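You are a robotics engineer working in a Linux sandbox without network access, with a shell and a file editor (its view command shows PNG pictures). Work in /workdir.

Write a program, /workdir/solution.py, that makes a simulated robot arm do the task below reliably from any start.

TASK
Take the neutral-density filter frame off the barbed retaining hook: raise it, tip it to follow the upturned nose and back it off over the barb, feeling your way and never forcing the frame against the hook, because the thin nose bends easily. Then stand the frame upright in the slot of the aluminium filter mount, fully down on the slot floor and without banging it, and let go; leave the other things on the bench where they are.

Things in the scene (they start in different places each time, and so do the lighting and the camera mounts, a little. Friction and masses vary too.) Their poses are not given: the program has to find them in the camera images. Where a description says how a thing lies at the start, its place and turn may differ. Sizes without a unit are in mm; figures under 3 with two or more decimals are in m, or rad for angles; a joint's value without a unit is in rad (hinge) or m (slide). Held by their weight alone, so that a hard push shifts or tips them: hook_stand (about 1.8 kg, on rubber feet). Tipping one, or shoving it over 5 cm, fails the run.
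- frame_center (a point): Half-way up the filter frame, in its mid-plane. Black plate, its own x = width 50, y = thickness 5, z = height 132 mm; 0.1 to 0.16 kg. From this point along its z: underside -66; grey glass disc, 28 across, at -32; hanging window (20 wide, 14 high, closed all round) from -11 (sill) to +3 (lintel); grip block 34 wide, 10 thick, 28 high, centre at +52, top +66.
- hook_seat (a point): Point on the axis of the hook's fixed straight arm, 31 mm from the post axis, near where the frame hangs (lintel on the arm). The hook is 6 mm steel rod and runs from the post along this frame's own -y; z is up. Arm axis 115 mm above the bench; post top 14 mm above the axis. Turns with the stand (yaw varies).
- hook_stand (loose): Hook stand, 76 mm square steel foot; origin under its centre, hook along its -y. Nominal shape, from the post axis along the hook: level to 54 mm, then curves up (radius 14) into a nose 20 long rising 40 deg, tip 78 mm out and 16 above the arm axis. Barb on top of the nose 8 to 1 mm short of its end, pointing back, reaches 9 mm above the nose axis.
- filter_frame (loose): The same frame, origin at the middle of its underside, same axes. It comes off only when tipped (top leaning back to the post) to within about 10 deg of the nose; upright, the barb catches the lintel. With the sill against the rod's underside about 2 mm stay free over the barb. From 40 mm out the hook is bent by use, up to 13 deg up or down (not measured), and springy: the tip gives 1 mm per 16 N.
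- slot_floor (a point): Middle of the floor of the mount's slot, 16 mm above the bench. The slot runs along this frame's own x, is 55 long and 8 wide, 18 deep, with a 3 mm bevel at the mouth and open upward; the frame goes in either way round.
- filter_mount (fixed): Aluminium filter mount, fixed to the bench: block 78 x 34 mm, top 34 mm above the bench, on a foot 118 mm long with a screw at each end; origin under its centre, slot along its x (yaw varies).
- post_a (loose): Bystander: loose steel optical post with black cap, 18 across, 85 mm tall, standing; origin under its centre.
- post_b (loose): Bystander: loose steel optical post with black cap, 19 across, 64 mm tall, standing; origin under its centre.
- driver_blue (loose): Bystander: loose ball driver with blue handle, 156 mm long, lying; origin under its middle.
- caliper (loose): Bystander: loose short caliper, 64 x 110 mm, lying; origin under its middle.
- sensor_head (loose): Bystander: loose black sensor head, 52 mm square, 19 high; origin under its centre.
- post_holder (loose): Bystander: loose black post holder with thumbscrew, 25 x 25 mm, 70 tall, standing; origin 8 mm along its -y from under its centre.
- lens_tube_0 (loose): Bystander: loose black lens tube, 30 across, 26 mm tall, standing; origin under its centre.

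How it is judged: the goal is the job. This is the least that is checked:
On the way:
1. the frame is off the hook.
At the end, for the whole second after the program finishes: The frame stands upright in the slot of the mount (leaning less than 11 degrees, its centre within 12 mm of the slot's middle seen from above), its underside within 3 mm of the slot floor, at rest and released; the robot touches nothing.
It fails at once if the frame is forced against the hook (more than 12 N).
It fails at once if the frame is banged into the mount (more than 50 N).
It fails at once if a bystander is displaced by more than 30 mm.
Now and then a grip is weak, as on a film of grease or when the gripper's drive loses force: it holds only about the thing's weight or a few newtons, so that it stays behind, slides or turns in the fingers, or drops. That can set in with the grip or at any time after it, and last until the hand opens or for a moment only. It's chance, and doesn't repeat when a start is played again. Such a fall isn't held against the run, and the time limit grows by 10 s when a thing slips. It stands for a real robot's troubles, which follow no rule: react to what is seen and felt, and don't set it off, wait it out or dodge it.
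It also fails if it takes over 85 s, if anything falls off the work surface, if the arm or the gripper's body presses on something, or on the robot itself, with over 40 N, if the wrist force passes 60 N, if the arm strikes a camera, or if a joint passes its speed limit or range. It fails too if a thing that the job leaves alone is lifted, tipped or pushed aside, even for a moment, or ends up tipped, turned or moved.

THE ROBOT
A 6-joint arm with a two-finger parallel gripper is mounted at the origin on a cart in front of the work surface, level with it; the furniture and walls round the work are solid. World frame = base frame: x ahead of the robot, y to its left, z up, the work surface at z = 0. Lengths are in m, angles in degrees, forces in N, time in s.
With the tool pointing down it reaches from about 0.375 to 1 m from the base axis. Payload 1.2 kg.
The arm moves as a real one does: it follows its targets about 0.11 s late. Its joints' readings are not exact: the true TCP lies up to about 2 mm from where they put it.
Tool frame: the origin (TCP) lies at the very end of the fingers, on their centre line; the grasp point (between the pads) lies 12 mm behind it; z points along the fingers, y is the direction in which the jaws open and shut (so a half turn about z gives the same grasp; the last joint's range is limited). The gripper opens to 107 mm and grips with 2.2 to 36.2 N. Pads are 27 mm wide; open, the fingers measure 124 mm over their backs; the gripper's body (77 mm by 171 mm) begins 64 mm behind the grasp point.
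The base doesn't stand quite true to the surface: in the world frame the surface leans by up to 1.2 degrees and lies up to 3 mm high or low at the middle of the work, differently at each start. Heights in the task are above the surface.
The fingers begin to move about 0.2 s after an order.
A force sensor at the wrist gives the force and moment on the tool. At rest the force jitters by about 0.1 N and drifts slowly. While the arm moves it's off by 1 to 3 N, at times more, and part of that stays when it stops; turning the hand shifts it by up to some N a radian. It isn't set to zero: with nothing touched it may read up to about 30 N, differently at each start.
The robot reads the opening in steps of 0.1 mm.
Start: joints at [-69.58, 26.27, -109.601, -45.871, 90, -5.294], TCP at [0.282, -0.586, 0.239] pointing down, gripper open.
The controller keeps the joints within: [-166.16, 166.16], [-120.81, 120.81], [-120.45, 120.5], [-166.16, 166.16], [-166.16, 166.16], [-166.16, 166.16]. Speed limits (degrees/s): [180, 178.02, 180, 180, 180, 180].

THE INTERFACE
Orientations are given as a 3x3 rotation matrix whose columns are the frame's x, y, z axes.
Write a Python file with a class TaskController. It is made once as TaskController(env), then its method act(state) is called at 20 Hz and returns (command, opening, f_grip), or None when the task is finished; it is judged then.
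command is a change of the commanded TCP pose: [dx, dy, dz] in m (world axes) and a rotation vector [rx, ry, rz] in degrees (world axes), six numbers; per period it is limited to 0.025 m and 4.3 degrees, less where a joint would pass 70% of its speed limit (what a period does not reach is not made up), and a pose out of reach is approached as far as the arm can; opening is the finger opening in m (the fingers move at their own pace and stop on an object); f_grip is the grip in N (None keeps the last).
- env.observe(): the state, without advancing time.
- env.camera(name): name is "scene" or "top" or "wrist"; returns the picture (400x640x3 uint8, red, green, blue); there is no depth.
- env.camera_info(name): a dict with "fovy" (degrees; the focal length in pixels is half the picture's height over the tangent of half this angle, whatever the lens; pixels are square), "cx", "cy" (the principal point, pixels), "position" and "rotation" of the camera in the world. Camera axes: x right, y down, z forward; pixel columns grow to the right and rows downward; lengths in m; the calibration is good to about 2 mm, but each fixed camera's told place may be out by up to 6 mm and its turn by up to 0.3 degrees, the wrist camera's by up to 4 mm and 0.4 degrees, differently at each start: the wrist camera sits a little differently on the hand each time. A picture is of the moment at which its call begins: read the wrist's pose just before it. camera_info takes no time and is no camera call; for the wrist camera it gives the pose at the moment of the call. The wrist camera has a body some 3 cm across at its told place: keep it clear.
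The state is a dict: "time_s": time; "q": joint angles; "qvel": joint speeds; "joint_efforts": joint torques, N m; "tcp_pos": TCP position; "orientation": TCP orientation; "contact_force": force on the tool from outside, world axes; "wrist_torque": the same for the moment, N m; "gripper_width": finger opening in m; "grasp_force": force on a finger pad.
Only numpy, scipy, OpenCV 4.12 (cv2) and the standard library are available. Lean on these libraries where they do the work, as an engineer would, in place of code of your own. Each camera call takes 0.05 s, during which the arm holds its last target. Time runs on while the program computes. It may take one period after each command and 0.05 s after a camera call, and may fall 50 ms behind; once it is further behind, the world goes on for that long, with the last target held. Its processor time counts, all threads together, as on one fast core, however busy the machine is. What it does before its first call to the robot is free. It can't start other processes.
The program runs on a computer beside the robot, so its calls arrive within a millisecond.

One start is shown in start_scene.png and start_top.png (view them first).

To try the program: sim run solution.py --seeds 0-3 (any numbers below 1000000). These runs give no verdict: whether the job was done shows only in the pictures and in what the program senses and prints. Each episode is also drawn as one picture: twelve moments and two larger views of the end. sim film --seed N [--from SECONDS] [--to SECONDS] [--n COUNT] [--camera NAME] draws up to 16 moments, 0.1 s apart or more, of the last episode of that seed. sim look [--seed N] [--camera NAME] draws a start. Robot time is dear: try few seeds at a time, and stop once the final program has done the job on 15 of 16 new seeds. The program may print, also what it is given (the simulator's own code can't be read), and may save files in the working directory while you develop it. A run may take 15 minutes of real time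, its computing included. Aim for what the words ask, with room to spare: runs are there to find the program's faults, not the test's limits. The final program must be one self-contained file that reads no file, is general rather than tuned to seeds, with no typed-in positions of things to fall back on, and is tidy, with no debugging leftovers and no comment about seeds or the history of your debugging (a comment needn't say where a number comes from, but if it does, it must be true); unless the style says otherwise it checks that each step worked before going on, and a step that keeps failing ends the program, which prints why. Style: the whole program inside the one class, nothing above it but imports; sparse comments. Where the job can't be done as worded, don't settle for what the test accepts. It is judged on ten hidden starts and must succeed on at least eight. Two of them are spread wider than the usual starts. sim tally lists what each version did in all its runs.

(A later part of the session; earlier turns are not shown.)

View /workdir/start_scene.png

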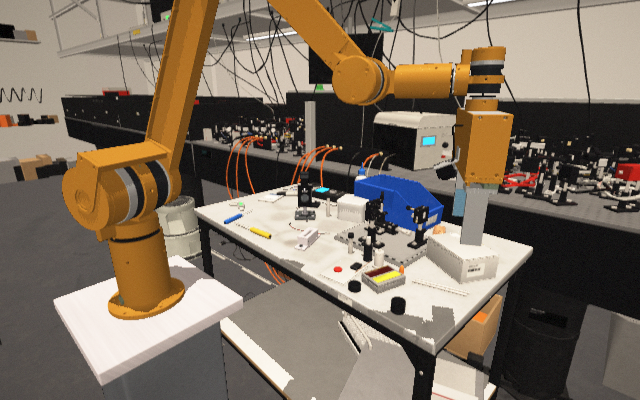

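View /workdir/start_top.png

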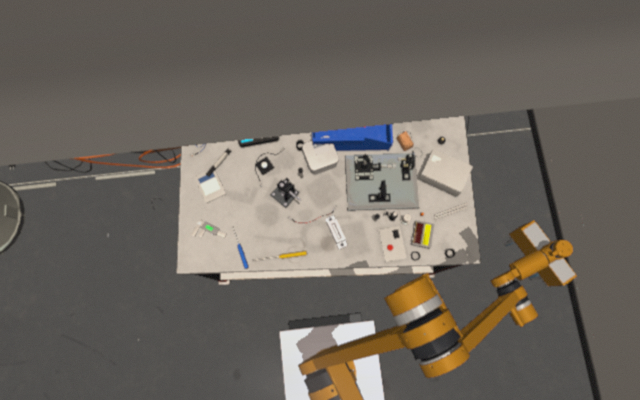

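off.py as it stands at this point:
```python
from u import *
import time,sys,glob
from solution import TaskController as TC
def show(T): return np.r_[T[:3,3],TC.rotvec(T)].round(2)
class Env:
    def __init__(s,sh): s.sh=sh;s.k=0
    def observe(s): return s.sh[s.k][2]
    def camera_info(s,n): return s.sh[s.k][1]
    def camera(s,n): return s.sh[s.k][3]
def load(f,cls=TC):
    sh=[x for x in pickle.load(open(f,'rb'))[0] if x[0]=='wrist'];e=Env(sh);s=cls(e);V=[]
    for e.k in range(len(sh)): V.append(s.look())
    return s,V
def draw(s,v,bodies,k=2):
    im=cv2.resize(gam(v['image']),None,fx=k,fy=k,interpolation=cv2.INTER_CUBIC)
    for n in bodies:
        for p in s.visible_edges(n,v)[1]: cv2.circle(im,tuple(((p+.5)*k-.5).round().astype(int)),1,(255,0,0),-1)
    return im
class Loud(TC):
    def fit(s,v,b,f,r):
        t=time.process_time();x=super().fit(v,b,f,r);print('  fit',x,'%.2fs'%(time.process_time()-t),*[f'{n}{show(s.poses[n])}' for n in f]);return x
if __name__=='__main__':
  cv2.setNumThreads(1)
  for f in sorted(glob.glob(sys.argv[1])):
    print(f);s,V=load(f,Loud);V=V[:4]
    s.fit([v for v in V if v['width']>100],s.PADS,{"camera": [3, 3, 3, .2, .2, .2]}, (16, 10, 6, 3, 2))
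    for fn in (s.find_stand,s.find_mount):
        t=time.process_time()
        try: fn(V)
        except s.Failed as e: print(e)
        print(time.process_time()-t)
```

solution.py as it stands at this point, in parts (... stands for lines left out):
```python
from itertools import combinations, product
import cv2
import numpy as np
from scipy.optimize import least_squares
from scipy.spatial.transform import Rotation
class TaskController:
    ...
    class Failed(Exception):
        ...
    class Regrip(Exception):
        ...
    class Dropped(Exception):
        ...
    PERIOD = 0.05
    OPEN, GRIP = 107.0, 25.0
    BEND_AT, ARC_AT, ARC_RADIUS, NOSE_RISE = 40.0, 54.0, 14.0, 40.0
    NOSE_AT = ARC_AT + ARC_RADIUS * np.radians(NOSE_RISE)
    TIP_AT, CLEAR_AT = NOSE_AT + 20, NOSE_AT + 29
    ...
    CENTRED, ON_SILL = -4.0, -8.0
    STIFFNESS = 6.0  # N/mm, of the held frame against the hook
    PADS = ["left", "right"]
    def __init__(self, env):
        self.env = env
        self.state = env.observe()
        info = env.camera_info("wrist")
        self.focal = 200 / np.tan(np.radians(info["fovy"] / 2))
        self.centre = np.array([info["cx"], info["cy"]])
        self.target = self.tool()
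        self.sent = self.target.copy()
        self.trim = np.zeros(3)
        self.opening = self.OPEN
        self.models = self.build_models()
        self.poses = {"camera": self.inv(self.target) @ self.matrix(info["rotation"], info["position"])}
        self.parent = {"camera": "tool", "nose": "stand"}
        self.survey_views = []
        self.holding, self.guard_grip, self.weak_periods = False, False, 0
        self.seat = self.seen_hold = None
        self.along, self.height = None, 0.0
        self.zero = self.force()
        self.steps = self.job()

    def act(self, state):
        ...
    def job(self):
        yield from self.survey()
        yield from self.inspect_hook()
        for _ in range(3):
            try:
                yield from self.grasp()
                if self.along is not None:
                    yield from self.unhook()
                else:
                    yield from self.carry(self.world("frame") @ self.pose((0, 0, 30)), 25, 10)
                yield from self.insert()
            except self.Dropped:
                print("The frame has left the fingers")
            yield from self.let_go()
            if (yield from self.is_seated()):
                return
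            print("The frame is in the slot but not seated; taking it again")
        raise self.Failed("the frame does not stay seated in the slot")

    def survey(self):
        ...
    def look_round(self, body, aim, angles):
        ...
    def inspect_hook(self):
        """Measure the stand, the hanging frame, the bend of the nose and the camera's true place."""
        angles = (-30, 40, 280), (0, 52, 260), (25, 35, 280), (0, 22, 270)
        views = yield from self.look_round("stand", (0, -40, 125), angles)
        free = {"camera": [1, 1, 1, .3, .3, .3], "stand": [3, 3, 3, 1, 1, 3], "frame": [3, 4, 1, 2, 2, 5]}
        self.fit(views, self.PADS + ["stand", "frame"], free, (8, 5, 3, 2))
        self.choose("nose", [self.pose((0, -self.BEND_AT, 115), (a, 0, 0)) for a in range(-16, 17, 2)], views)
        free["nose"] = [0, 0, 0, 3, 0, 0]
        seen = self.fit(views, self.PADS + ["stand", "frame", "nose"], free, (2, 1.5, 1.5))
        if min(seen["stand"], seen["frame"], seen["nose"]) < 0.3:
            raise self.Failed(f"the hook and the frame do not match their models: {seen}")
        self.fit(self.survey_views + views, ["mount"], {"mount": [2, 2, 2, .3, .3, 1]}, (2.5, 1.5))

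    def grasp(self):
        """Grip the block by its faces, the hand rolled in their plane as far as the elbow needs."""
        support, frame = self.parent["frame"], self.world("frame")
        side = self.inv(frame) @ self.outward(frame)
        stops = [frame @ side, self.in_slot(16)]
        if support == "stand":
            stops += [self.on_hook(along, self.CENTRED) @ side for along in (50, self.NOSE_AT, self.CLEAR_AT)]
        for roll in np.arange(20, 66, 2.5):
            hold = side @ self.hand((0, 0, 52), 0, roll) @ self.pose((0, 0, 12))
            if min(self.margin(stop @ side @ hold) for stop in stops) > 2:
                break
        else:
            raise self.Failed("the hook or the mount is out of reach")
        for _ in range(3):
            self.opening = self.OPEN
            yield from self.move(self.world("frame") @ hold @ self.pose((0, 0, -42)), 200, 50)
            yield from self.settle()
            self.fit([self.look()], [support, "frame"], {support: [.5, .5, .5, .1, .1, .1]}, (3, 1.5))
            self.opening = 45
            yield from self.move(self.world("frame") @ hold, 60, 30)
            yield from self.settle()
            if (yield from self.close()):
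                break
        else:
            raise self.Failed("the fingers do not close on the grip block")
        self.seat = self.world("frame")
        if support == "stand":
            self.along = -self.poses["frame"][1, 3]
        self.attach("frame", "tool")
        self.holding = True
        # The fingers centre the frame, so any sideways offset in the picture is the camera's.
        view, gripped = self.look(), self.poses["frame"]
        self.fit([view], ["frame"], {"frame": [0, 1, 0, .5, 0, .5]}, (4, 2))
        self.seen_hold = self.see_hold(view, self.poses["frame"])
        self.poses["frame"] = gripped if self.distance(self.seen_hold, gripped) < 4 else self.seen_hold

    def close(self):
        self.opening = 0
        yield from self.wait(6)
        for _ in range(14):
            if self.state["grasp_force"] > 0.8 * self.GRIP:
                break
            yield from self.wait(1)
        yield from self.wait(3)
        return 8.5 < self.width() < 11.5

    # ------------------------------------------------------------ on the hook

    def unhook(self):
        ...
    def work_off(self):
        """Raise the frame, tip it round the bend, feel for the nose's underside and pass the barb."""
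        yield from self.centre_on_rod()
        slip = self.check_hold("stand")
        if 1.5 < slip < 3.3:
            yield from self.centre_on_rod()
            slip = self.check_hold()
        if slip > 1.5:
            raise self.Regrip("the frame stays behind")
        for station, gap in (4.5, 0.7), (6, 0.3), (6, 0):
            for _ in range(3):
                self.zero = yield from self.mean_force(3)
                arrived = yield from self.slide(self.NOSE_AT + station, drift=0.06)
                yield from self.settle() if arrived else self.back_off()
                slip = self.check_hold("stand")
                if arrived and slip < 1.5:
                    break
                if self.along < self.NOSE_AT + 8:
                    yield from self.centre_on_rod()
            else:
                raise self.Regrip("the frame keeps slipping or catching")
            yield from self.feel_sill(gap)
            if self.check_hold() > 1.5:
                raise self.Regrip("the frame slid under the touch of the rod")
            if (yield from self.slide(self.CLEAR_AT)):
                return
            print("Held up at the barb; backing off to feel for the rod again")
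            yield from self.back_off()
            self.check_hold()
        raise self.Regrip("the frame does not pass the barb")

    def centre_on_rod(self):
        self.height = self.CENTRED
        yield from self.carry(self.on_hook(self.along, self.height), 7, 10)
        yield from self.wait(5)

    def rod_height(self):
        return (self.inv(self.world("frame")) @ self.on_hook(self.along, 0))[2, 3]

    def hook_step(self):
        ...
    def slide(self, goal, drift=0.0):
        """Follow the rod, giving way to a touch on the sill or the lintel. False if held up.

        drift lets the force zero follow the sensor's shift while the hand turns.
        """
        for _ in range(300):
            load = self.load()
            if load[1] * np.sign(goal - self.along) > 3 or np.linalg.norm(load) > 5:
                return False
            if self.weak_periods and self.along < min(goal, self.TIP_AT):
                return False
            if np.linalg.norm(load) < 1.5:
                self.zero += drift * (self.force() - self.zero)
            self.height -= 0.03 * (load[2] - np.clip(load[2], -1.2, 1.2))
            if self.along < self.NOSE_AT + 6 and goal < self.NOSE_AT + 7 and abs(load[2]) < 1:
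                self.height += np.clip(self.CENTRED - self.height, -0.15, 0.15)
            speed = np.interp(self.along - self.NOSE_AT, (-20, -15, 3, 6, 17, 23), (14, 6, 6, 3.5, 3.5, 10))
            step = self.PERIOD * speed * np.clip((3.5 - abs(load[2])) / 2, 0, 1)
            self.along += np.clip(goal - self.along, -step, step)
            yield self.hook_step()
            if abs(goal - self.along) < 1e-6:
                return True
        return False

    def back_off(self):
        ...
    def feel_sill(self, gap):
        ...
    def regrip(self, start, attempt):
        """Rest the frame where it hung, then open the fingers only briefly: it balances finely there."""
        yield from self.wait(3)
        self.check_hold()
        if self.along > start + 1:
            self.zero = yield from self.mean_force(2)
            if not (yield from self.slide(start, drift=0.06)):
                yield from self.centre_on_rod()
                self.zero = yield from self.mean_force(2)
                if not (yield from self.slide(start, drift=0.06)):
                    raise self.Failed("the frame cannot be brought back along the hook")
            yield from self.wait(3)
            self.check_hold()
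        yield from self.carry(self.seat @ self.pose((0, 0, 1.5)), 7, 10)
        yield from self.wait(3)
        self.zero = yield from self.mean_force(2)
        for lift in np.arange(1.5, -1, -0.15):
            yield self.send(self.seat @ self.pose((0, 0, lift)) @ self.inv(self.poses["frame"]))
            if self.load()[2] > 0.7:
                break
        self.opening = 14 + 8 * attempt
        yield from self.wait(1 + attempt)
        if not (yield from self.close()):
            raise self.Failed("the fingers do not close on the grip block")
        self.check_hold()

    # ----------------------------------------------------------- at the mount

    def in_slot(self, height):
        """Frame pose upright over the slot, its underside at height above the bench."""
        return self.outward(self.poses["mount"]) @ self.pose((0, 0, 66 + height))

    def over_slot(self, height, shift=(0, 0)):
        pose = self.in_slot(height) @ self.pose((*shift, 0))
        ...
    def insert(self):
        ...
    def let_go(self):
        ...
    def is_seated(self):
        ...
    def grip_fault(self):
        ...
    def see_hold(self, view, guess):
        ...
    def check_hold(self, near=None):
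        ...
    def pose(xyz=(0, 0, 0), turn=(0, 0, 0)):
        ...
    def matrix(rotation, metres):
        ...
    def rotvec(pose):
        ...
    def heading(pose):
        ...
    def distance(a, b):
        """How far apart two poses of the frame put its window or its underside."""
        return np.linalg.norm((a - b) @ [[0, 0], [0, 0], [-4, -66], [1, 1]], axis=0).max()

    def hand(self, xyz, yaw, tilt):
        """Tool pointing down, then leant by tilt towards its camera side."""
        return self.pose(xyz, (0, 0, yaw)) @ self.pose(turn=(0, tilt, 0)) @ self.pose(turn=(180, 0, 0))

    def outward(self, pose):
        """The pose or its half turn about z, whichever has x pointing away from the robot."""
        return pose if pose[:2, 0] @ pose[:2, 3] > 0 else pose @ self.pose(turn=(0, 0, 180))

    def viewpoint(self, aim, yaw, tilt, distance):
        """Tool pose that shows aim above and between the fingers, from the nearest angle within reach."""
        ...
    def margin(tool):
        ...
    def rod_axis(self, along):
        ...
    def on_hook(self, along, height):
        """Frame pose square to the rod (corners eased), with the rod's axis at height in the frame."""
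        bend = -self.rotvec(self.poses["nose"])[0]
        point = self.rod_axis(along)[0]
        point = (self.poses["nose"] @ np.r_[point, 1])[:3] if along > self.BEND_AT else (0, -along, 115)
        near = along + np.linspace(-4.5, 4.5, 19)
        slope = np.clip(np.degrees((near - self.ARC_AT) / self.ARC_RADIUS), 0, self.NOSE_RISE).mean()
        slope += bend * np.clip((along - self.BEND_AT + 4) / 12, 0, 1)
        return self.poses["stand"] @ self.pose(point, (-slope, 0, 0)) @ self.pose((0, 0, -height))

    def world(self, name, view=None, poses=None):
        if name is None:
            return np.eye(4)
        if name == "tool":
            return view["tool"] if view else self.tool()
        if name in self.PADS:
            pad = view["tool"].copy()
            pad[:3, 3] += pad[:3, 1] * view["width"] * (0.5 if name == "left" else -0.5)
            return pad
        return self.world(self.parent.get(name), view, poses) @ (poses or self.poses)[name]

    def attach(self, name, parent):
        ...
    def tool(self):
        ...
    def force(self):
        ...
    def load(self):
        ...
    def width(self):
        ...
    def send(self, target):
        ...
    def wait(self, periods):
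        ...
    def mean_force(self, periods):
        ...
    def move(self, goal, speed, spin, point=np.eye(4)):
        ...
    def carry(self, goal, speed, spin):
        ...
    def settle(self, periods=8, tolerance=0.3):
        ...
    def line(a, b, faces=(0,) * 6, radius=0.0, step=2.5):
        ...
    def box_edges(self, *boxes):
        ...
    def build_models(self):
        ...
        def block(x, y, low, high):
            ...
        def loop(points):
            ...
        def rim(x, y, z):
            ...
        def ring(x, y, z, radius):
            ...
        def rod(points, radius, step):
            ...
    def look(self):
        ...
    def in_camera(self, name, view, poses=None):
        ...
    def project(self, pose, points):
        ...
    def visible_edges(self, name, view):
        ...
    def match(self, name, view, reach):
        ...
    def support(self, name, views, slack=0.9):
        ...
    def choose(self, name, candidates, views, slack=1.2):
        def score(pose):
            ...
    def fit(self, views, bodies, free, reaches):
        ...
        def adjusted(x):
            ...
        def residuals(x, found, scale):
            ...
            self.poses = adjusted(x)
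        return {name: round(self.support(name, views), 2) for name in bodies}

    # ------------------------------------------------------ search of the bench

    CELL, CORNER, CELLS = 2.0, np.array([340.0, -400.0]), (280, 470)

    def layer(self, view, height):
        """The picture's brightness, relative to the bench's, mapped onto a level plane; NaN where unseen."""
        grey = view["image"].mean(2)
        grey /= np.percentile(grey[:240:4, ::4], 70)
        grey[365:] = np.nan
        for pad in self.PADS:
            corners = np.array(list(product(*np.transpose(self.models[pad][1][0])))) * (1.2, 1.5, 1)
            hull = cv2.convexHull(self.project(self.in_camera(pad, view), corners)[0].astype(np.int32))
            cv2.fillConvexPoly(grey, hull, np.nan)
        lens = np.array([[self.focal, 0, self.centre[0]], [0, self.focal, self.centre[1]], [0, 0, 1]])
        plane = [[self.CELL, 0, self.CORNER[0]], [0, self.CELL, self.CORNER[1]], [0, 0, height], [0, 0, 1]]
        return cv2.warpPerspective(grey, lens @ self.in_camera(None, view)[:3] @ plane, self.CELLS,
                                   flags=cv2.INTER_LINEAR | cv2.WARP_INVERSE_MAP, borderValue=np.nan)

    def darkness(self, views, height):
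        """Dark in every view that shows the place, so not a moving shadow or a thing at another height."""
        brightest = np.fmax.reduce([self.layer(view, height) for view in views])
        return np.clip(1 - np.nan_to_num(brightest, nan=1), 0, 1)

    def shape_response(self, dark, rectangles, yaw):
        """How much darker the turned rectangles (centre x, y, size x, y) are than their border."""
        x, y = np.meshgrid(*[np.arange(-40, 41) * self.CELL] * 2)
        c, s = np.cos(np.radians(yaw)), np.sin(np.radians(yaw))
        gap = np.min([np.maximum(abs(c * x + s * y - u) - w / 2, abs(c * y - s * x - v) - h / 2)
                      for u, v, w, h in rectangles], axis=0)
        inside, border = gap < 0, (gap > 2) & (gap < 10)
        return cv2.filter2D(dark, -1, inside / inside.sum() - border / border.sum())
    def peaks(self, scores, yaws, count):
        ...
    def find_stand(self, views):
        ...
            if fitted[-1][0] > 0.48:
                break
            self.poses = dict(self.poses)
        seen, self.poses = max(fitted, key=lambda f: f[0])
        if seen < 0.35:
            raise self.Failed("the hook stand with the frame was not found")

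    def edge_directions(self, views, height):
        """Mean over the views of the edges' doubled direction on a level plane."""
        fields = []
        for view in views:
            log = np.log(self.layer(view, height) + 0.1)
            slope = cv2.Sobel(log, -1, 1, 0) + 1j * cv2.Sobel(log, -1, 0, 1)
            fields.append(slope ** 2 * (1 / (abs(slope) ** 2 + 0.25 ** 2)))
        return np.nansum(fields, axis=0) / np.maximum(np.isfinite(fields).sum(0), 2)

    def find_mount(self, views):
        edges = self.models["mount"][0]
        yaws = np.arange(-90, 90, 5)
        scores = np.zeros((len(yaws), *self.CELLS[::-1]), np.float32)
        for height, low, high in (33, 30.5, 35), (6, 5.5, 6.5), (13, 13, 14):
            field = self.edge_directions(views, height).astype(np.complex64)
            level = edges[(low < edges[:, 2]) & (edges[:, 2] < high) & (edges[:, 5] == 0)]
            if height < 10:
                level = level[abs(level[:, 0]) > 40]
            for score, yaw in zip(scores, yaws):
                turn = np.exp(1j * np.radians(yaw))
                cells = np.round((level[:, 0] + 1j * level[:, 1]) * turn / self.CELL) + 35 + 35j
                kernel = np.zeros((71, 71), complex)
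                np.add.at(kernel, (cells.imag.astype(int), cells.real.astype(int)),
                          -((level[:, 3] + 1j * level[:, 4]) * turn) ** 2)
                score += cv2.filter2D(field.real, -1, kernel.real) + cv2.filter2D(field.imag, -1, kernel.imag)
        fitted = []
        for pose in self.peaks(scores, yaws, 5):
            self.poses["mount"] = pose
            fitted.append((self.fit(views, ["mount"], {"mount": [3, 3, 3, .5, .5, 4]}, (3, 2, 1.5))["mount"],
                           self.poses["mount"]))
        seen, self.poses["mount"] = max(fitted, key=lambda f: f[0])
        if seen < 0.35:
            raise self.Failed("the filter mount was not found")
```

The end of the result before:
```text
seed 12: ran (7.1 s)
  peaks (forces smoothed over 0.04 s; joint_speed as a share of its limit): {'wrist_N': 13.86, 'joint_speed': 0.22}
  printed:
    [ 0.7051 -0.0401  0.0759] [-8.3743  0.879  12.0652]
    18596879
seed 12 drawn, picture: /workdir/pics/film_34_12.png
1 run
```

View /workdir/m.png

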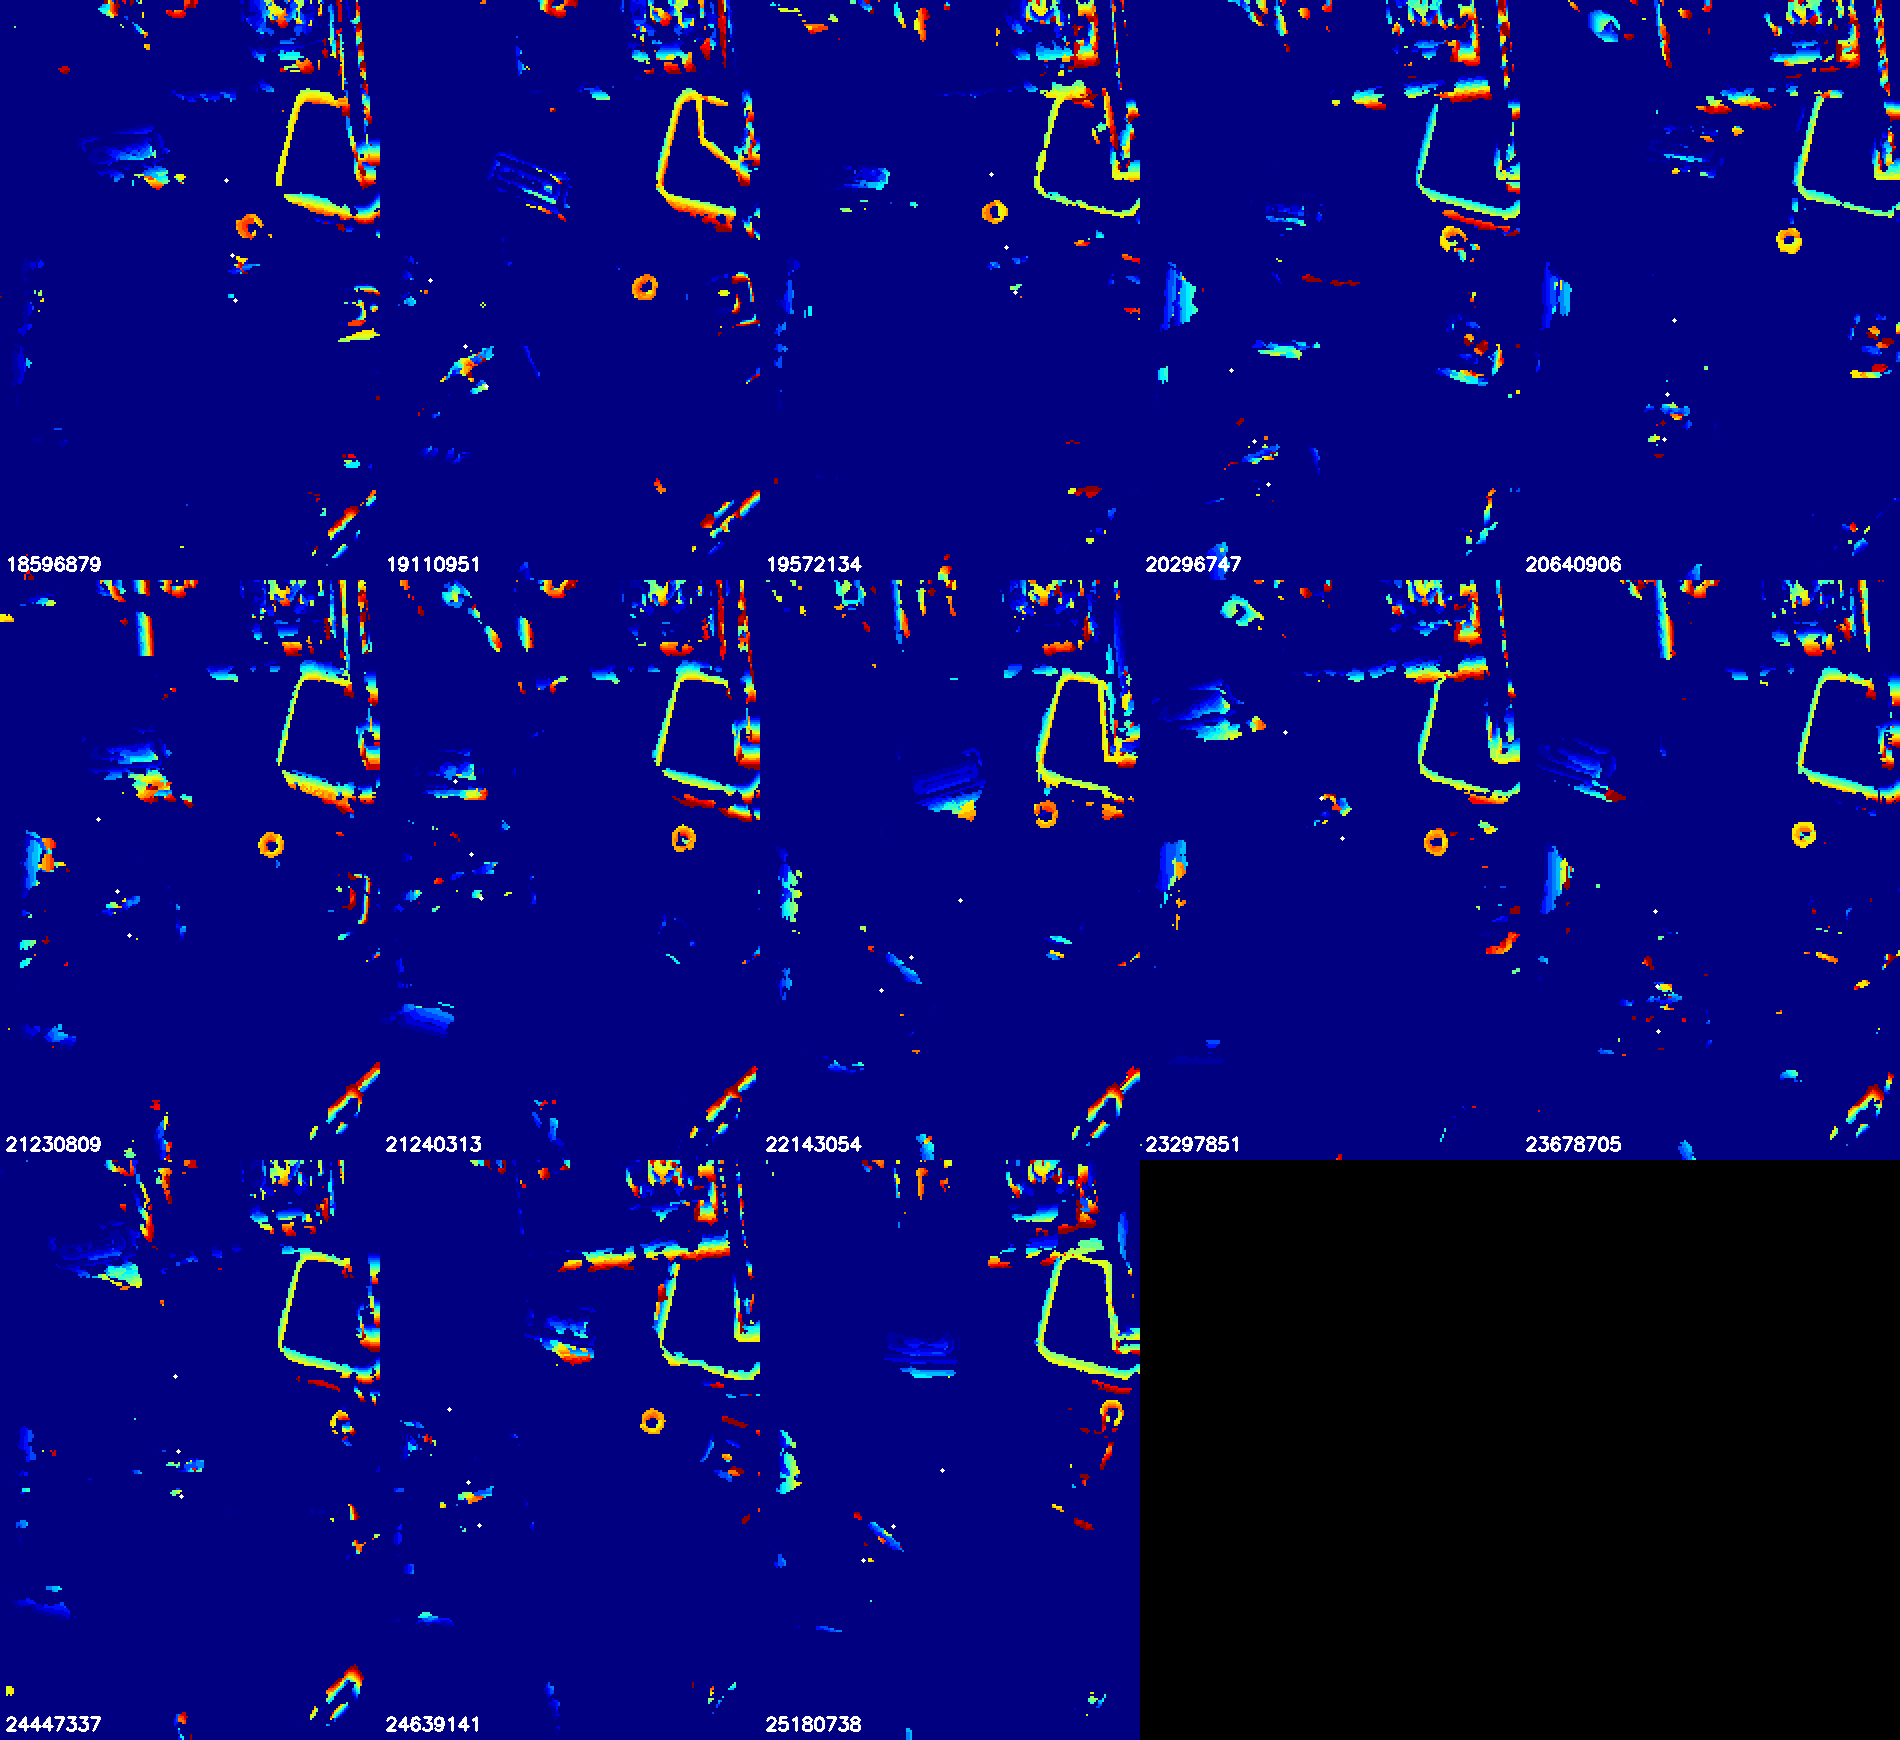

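```bash
cd /workdir; cp solution.py v1.py; python3 - <<'E'
s=open('solution.py').read()
def rep(a,b):
    global s
    assert s.count(a)==1,(a,s.count(a)); s=s.replace(a,b)
def between(a,b,new):
    global s
    i=s.index(a); j=s.index(b,i); s=s[:i]+new+s[j:]
between("        yield from self.inspect_hook()\n        for _","                yield from self.insert()",'''        views = yield from self.inspect_hook()
        self.swing, roll = self.plan_swing(*self.find_obstacles(self.survey_views + views))
        for _ in range(3):
            try:
                yield from self.grasp(roll)
                if self.along is None:
                    yield from self.carry(self.world("frame") @ self.pose((0, 0, 30)), 25, 10)
                else:
                    yield from self.unhook()
                if roll < self.mount_roll():
                    yield from self.shift_grip(roll)
''')
rep('''taking it again")
''','''taking it again")
            roll = self.mount_roll(self.world("frame"))
''')
rep('''[2, 2, 2, .3, .3, 1]}, (2.5, 1.5))
''','''[2, 2, 2, .3, .3, 1]}, (2.5, 1.5))
        self.slot_roll = self.mount_roll()
        return views

    def mount_roll(self, *frames):
        """The least roll of the grip with which the elbow allows the frame into the slot."""
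        for roll in np.arange(20, 66, 2.5):
            if self.reachable([self.in_slot(16), self.in_slot(148), *map(self.outward, frames)], roll):
                return roll
        raise self.Failed("the mount is out of reach")

    def plan_swing(self, posts, rims):
        """Choose the frame's swing about the rod, and the grip's roll, that keep clear of tall things.

        Posts topple unfelt and must be missed; the rims are those of fixed things, which would be felt.
        """
        frame = self.world("frame")
        side = self.inv(frame) @ self.outward(frame)
        lengths = np.linspace(-self.poses["frame"][1, 3], self.CLEAR_AT, 60)
        plate = self.box_edges(self.models["frame"][1][0])[::3, :3]
        hand = self.box_edges(((-39, -86, -150), (39, 86, -76)), ((58, -44, -180), (98, -4, -140)))[::4, :3]
        plans = []
        for swing in sorted(range(-45, 81, 5), key=lambda a: max(a, -2 * a)):
            self.swing = swing * side[0, 0]
            path = np.array([self.on_hook(s, self.CENTRED) @ side for s in lengths])
            stops = [frame @ side, *path[::8], path[-1], self.pose((0, 0, 100)) @ path[-1]]
            rolls = sorted(np.arange(-20, 66, 2.5),
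                           key=lambda r: 25 * (r < self.slot_roll) + 2 * max(r + swing - 50, 0) + abs(r - 20) / 20)
            roll = next((r for r in rolls if r + swing <= 70 and self.reachable(stops, r)), None)
            if roll is None:
                continue
            swept = np.vstack([plate @ p[:3, :3].T + p[:3, 3] for p in path]
                              + [hand @ p[:3, :3].T + p[:3, 3] for p in path[::-6] @ self.hold(roll)])
            room = min(self.clearance(swept, posts), 7), min(self.clearance(swept, rims), 4)
            plans.append((min(room[0], 3.5), room[1] > 0, sum(room), -len(plans), self.swing, roll))
            if room == (7, 4):
                break
        if not plans:
            raise self.Failed("the hook is out of reach")
        if max(plans)[0] < 0.5:
            raise self.Failed("the frame cannot come off the hook without knocking a post over")
        return max(plans)[-2:]

    @staticmethod
    def clearance(points, pillars):
        """Least distance from the points to upright pillars, given as rows of x, y, top, radius."""
        gaps = [np.hypot(np.maximum(np.hypot(*(points[:, :2] - (x, y)).T) - radius, 0),
                         np.maximum(points[:, 2] - top, 0)).min() for x, y, top, radius in pillars]
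        return min(gaps, default=np.inf)
''')
s=s.replace("if roll < self.mount_roll():","if roll < self.slot_roll:")
between("    def grasp(self):","        for _ in range(3):\n            self.opening = self.OPEN",'''    def grasp(self, roll):
        """Grip the block by its faces, the hand rolled in their plane."""
        support, frame = self.parent["frame"], self.world("frame")
        hold = self.inv(frame) @ self.outward(frame) @ self.hold(roll)
''')
rep('''        self.attach("frame", "tool")
        self.holding = True
''','''        self.take_hold()

    def take_hold(self):
        self.attach("frame", "tool")
        self.holding = True
''')
rep('''    def outward(self''','''    def hold(self, roll):
        """Tool pose in the frame's axes, the middle of the pads on the middle of the block."""
        return self.hand((0, 0, 52), 0, roll) @ self.pose((0, 0, 12))

    def reachable(self, frames, roll):
        hold = self.hold(roll)
        return all(self.margin(frame @ hold) > 2 for frame in frames)

    def outward(self''')
between('''        """Frame pose square to the rod''',"    def world(self",'''        """Frame pose square to the rod (corners eased), with the rod's axis at height in the frame.

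        A swung frame is also tipped early and set aside on the rod, which both raise its low edge.
        """
        bend = -self.rotvec(self.poses["nose"])[0]
        point = self.rod_axis(along)[0]
        point = (self.poses["nose"] @ np.r_[point, 1])[:3] if along > self.BEND_AT else (0, -along, 115)
        near = along + np.linspace(-4.5, 4.5, 19)
        slope = np.clip(np.degrees((near - self.ARC_AT) / self.ARC_RADIUS), 0, self.NOSE_RISE).mean()
        slope += min(0.45 * abs(self.swing), 26) * (1 - slope / self.NOSE_RISE) * np.clip((along - 35) / 14, 0, 1)
        slope += bend * np.clip((along - self.BEND_AT + 4) / 12, 0, 1)
        aside = 3 * np.sin(np.radians(self.swing)) + self.aside
        return (self.poses["stand"] @ self.pose(point, (-slope, 0, 0)) @ self.pose(turn=(0, self.swing, 0))
                @ self.pose((-aside, 0, -height)))

''')
rep('''        self.along, self.height = None, 0.0
''','''        self.along, self.height, self.aside, self.swing = None, 0.0, 0.0, 0.0
        self.slot_roll = None
''')
rep('''            self.height -= 0.03 * (load[2] - np.clip(load[2], -1.2, 1.2))
''','''            give = 0.03 * (load - np.clip(load, -1.2, 1.2))
            self.aside, self.height = self.aside - give[0], self.height - give[2]
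''')
rep('''            step = self.PERIOD * speed *''','''            step = self.PERIOD * (min(speed, 7) if self.swing and self.along < self.NOSE_AT else speed) *''')
s=s.replace('''            step = self.PERIOD * (min(speed, 7) if self.swing and self.along < self.NOSE_AT else speed) *''','''            if self.swing and self.along < self.NOSE_AT:
                speed = min(speed, 8)
            step = self.PERIOD * speed *''')
rep('''    def centre_on_rod(self):
        self.height = self.CENTRED
        yield from self.carry(self.on_hook(self.along, self.height), 7, 10)
''','''    def centre_on_rod(self, swung=True):
        self.height, self.aside = self.CENTRED, 0.0
        goal = self.on_hook(self.along, self.height) if swung else self.seat @ self.pose((0, 0, -self.CENTRED))
        window = self.pose((0, 0, self.CENTRED))
        yield from self.move(goal @ window, 7, 20, self.poses["frame"] @ window)
''')
rep('''        yield from self.centre_on_rod()
        slip = self.check_hold("stand")
        if 1.5 < slip < 3.3:
            yield from self.centre_on_rod()
''','''        yield from self.centre_on_rod(swung=False)
        slip = self.check_hold("stand")
        if 1.5 < slip < 3.3:
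            yield from self.centre_on_rod(swung=False)
''')
rep('''stays behind")
''','''stays behind")
        yield from self.centre_on_rod()
''')
between('''        yield from self.carry(self.seat @ self.pose((0, 0, 1.5))''',"        self.opening = 14 + 8",'''        if self.distance(self.world("frame"), self.seat) > 2:
            yield from self.centre_on_rod(swung=False)
            self.check_hold()
            yield from self.carry(self.seat @ self.pose((0, 0, 1.5)), 7, 10)
            yield from self.wait(3)
            yield from self.lower(self.seat @ self.pose((0, 0, 1.5)), 2.5, 0.7)
''')
rep('''    # ----------------------------------------------------------- at the mount
''','''    def lower(self, start, depth, force):
        """Let the frame down slowly from start until it bears on something; False if it does not."""
        self.zero = yield from self.mean_force(2)
        for drop in np.arange(0, depth, 3 * self.PERIOD):
            yield self.send(start @ self.pose((0, 0, -drop)) @ self.inv(self.poses["frame"]))
            if self.load()[2] > force:
                return True
        return False

    # ----------------------------------------------------------- at the mount

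    def shift_grip(self, roll):
        """Stand the frame on the bench, loosely between the fingers, and roll the hand for the mount."""
        spot, frame = self.free_spot(roll), self.world("frame")
        side = self.inv(frame) @ self.outward(frame)
        yield from self.carry(spot @ self.pose((0, 0, 150)) @ side, 180, 45)
        yield from self.settle(4, 4)
        self.check_hold()
        start = spot @ self.pose((0, 0, 5)) @ side
        yield from self.carry(start, 130, 30)
        yield from self.settle(6, 1)
        if not (yield from self.lower(start, 12, 1.5)):
            raise self.Failed("the bench was not felt under the frame")
        self.holding, self.opening = False, 18
        self.attach("frame", None)
        yield from self.wait(7)
        pads = self.pose((0, 0, -12))
        yield from self.move(self.world("frame") @ side @ self.hold(self.slot_roll) @ pads, 30, 30, pads)
        yield from self.settle(6, 0.5)
        if not (yield from self.close()):
            raise self.Failed("the fingers do not close on the grip block")
        self.take_hold()
        yield from self.carry(self.world("frame") @ self.pose((0, 0, 8)), 15, 10)
        self.check_hold()
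        yield from self.carry(self.world("frame") @ self.pose((0, 0, 145)), 160, 30)
''')
between("    def layer(self","    def darkness",'''    def layer(self, view, height):
        """The picture's brightness, relative to the bench's, mapped onto a level plane; NaN where unseen."""
        if "grey" not in view:
            grey = view["grey"] = view["image"].mean(2)
            grey /= np.percentile(grey[:240:4, ::4], 70)
            grey[365:] = np.nan
            for pad in self.PADS:
                corners = np.array(list(product(*np.transpose(self.models[pad][1][0])))) * (1.2, 1.5, 1)
                hull = cv2.convexHull(self.project(self.in_camera(pad, view), corners)[0].astype(np.int32))
                cv2.fillConvexPoly(grey, hull, np.nan)
        lens = np.array([[self.focal, 0, self.centre[0]], [0, self.focal, self.centre[1]], [0, 0, 1]])
        plane = [[self.CELL, 0, self.CORNER[0]], [0, self.CELL, self.CORNER[1]], [0, 0, height], [0, 0, 1]]
        return cv2.warpPerspective(view["grey"], lens @ self.in_camera(None, view)[:3] @ plane, self.CELLS,
                                   flags=cv2.INTER_LINEAR | cv2.WARP_INVERSE_MAP, borderValue=np.nan)

    def cells_in(self, body):
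        """The x and y of every cell of the search grid in a body's axes (None: the world's)."""
        xy = self.CORNER + self.CELL * np.dstack(np.meshgrid(*map(np.arange, self.CELLS)))
        pose = self.world(body)
        return np.moveaxis((xy - pose[:2, 3]) @ pose[:2, :2], 2, 0)

''')
between("    def edge_directions","    def find_mount",'''    def edge_directions(self, views, height, faint=0.25):
        """Mean over the views of the edges' doubled direction on a level plane: long where they agree."""
        total, count = 0, 1
        for view in views:
            log = np.log(self.layer(view, height) + 0.1)
            x, y = cv2.Sobel(log, -1, 1, 0), cv2.Sobel(log, -1, 0, 1)
            field = np.array([x * x - y * y, 2 * x * y]) / (x * x + y * y + faint ** 2)
            count = count + np.isfinite(field[0]).astype(np.float32)
            total = total + cv2.patchNaNs(field, 0)
        return total / count

''')
rep("self.edge_directions(views, height).astype(np.complex64)","self.edge_directions(views, height)")
rep("cv2.filter2D(field.real, -1, kernel.real) + cv2.filter2D(field.imag, -1, kernel.imag)","cv2.filter2D(field[0], -1, kernel.real) + cv2.filter2D(field[1], -1, kernel.imag)")
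s+='''
    def find_obstacles(self, views):
        """Tall things round the stand, as pillars: black-capped posts, and the rims of larger things."""
        bench = self.poses["stand"][2, 3]
        (x, y), (u, v), (p, q) = self.cells_in(None), self.cells_in("stand"), self.cells_in("mount")
        near = (np.hypot(u, v) < 220) & (np.maximum(abs(u), abs(v)) > 48)
        posts, rims = [], []
        disc = cv2.getStructuringElement(cv2.MORPH_ELLIPSE, (7, 7))
        for top in 64, 85:
            layers = np.array([self.layer(view, bench + top - 4) for view in views])
            dark = ((layers < 0.45).sum(0) / np.maximum(np.isfinite(layers).sum(0), 3)).astype(np.float32)
            caps = near & (cv2.filter2D(dark, -1, disc / disc.sum()) > 0.72)
            _, _, stats, centres = cv2.connectedComponentsWithStats(caps.astype(np.uint8))
            posts += [(*(self.CORNER + self.CELL * centre), bench + top, 9.5)
                      for centre, size in zip(centres[1:], stats[1:, 2:4].max(1)) if size < 10]
        heights = np.arange(24, 103, 6)
        agree = np.array([cv2.GaussianBlur(np.hypot(*self.edge_directions(views, bench + h, 0.15)), (0, 0), 1)
                          for h in heights])
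        tops = heights[agree.argmax(0)]
        raised = near & (agree.max(0) > 0.48) & (tops > 45) & ((abs(p) > 85) | (abs(q) > 55))
        count, labels, stats, _ = cv2.connectedComponentsWithStats(raised.astype(np.uint8))
        for label in range(1, count):
            if stats[label, 2:4].max() * self.CELL > 55:
                cells = labels == label
                top = bench + np.median(tops[cells]) + 9
                rims += [(a, b, top, 1) for a, b in zip(x[cells][::5], y[cells][::5])]
        return posts, rims

    def free_spot(self, roll):
        """Frame pose standing on the barest patch of bench that both grips reach."""
        stand = self.poses["stand"]
        layers = np.array([self.layer(view, stand[2, 3]) for view in self.survey_views])
        busy = np.hypot(*self.edge_directions(self.survey_views, stand[2, 3])) > 0.2
        bare = (np.nan_to_num(np.fmax.reduce(layers)) > 0.7) & (np.isfinite(layers).sum(0) > 1) & ~busy
        room = cv2.distanceTransform(bare.astype(np.uint8), cv2.DIST_L2, 3) * self.CELL
        (x, y), (u, v) = self.cells_in(None), self.cells_in("stand")
        room[(np.hypot(u, v + 20) < 150) | (v < -40)] = 0
        for cell in np.argsort(-room, axis=None)[:8000:10]:
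            if room.flat[cell] < 30:
                break
            turn = np.degrees(np.arctan2(y.flat[cell], x.flat[cell])) - self.heading(stand)
            spot = stand @ self.pose((u.flat[cell], v.flat[cell], 66), (0, 0, turn))
            if self.reachable([spot], roll) and self.reachable([spot], self.slot_roll):
                return spot
        raise self.Failed("there is no clear place on the bench to change the grip")
'''
open('solution.py','w').write(s)
E
cat > pl.py <<'E'
from off import *
cv2.setNumThreads(1)
out=[]
for f in sorted(glob.glob('d/r_*.pk')):
    if len(sys.argv)>1 and f[4:12] not in sys.argv[1:]: continue
    s,V=load(f);_,log,fits=pickle.load(open(f,'rb'));s.poses,s.parent=[x for x in fits if 'nose' in x[1]][0][2:];s.parent['frame']='stand'
    m=5 if V[4]['tool'][2,3]>400 else 4;s.survey_views=V[:m];s.slot_roll=s.mount_roll();t=time.process_time()
    P,R=s.find_obstacles(V[:m+4]);t1=time.process_time()
    try: s.swing,roll=s.plan_swing(P,R)
    except s.Failed as e: print(e);roll=0
    print(f,[(s.inv(s.poses['stand'])@[*p[:3],1])[:3].round().tolist() for p in P],len(R),{round(r[2]) for r in R},'swing',s.swing,'roll',roll,s.slot_roll,'%.2f %.2f'%(t1-t,time.process_time()-t1))
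    L=np.nan_to_num(np.fmax.reduce([s.layer(v,0) for v in V[:m]]))
    im=cv2.resize(cv2.cvtColor((np.clip(L,0,1.2)*200).astype(np.uint8),cv2.COLOR_GRAY2BGR),None,fx=2,fy=2);px=lambda p:tuple((np.array(p[:2])-s.CORNER).astype(int))
    for p in P: cv2.circle(im,px(p),9,(0,0,255),2)
    for p in R: cv2.circle(im,px(p),1,(255,0,0),-1)
    for a in range(31,93,2):
        for x in (-25,25): cv2.circle(im,px(s.on_hook(a,-4)@[x,0,-66,1]),1,(0,150,0),-1)
    try: sp=s.free_spot(0);cv2.line(im,px(sp@[-25,0,0,1]),px(sp@[25,0,0,1]),(255,0,255),4)
    except s.Failed as e: print(e)
    im=im[250:860,60:460];cv2.putText(im,f[4:12],(5,600),0,.6,(255,0,0),2);out.append(im)
out+=[out[0]*0]*(-len(out)%5)
cv2.imwrite('m.png',np.vstack([np.hstack(out[i:i+5]) for i in range(0,len(out),5)]))
E
export OMP_NUM_THREADS=1 OPENBLAS_NUM_THREADS=1; python3 pl.py
```

View /workdir/m.png

```text
d/r_18596879.pk [[21.0, -74.0, 84.0]] 263 {80, 86} swing 35.00000000000001 roll 25.0 25.0 0.24 0.50
d/r_19110951.pk [[186.0, -19.0, 61.0], [187.0, -16.0, 82.0]] 0 set() swing 0.0 roll 32.5 22.5 0.22 0.01
d/r_19572134.pk [[-3.0, -83.0, 86.0]] 223 {80, 86} swing 70.0 roll -5.0 32.5 0.26 0.88
d/r_20296747.pk [[-139.0, -66.0, 65.0], [12.0, 180.0, 61.0], [-173.0, -65.0, 86.0], [24.0, 167.0, 82.0], [-131.0, 146.0, 82.0]] 0 set() swing 0.0 roll 27.5 22.5 0.24 0.01
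d/r_20640906.pk [[-181.0, -121.0, 67.0], [-198.0, 79.0, 65.0], [-176.0, -86.0, 88.0], [-165.0, -78.0, 88.0], [-164.0, 23.0, 86.0], [-150.0, 24.0, 86.0]] 0 set() swing 0.0 roll 20.0 20.0 0.24 0.01
d/r_21230809.pk [[-94.0, -190.0, 63.0], [159.0, -53.0, 64.0], [-75.0, -204.0, 84.0], [160.0, -52.0, 85.0]] 0 set() swing 0.0 roll 27.5 25.0 0.21 0.01
d/r_21240313.pk [[210.0, -16.0, 62.0], [200.0, 66.0, 61.0], [175.0, 72.0, 61.0], [166.0, 83.0, 61.0], [-185.0, 117.0, 64.0], [-128.0, 147.0, 63.0], [-87.0, -94.0, 87.0], [210.0, -15.0, 83.0], [-100.0, -73.0, 87.0], [52.0, -7.0, 85.0], [195.0, 64.0, 82.0], [-137.0, 170.0, 83.0]] 0 set() swing 0.0 roll 40.0 40.0 0.21 0.01
d/r_22143054.pk [[-218.0, -15.0, 62.0], [2.0, 198.0, 64.0], [-7.0, 213.0, 85.0], [-5.0, 220.0, 85.0], [15.0, 216.0, 85.0], [10.0, 219.0, 85.0]] 0 set() swing 0.0 roll 20.0 20.0 0.21 0.01
d/r_23297851.pk [[78.0, 47.0, 65.0], [94.0, 123.0, 65.0], [79.0, 47.0, 86.0], [-208.0, -73.0, 83.0]] 149 {82} swing 0.0 roll 37.5 37.5 0.22 0.03
d/r_23678705.pk [[-163.0, -141.0, 64.0], [-162.0, -94.0, 63.0], [-172.0, -41.0, 63.0], [-197.0, -42.0, 63.0], [-154.0, -142.0, 85.0], [-148.0, -41.0, 84.0], [-195.0, -38.0, 84.0], [-167.0, -33.0, 84.0], [-141.0, 53.0, 83.0], [-142.0, 135.0, 83.0], [-134.0, 167.0, 83.0], [-87.0, 202.0, 83.0], [79.0, 205.0, 84.0]] 38 {59} swing 0.0 roll 42.5 42.5 0.19 0.02
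d/r_24447337.pk [[163.0, -68.0, 66.0], [-210.0, -37.0, 62.0], [148.0, 26.0, 65.0], [160.0, -66.0, 87.0]] 64 {74} swing 0.0 roll 27.5 27.5 0.19 0.02
d/r_24639141.pk [[193.0, -59.0, 65.0], [-159.0, -22.0, 63.0], [-159.0, 13.0, 63.0], [192.0, -57.0, 86.0], [-166.0, 93.0, 85.0], [-146.0, 162.0, 85.0]] 0 set() swing 0.0 roll 27.5 20.0 0.22 0.01
d/r_25180738.pk [[-149.0, 32.0, 62.0], [-111.0, 116.0, 62.0]] 0 set() swing 0.0 roll 27.5 20.0 0.22 0.01
```

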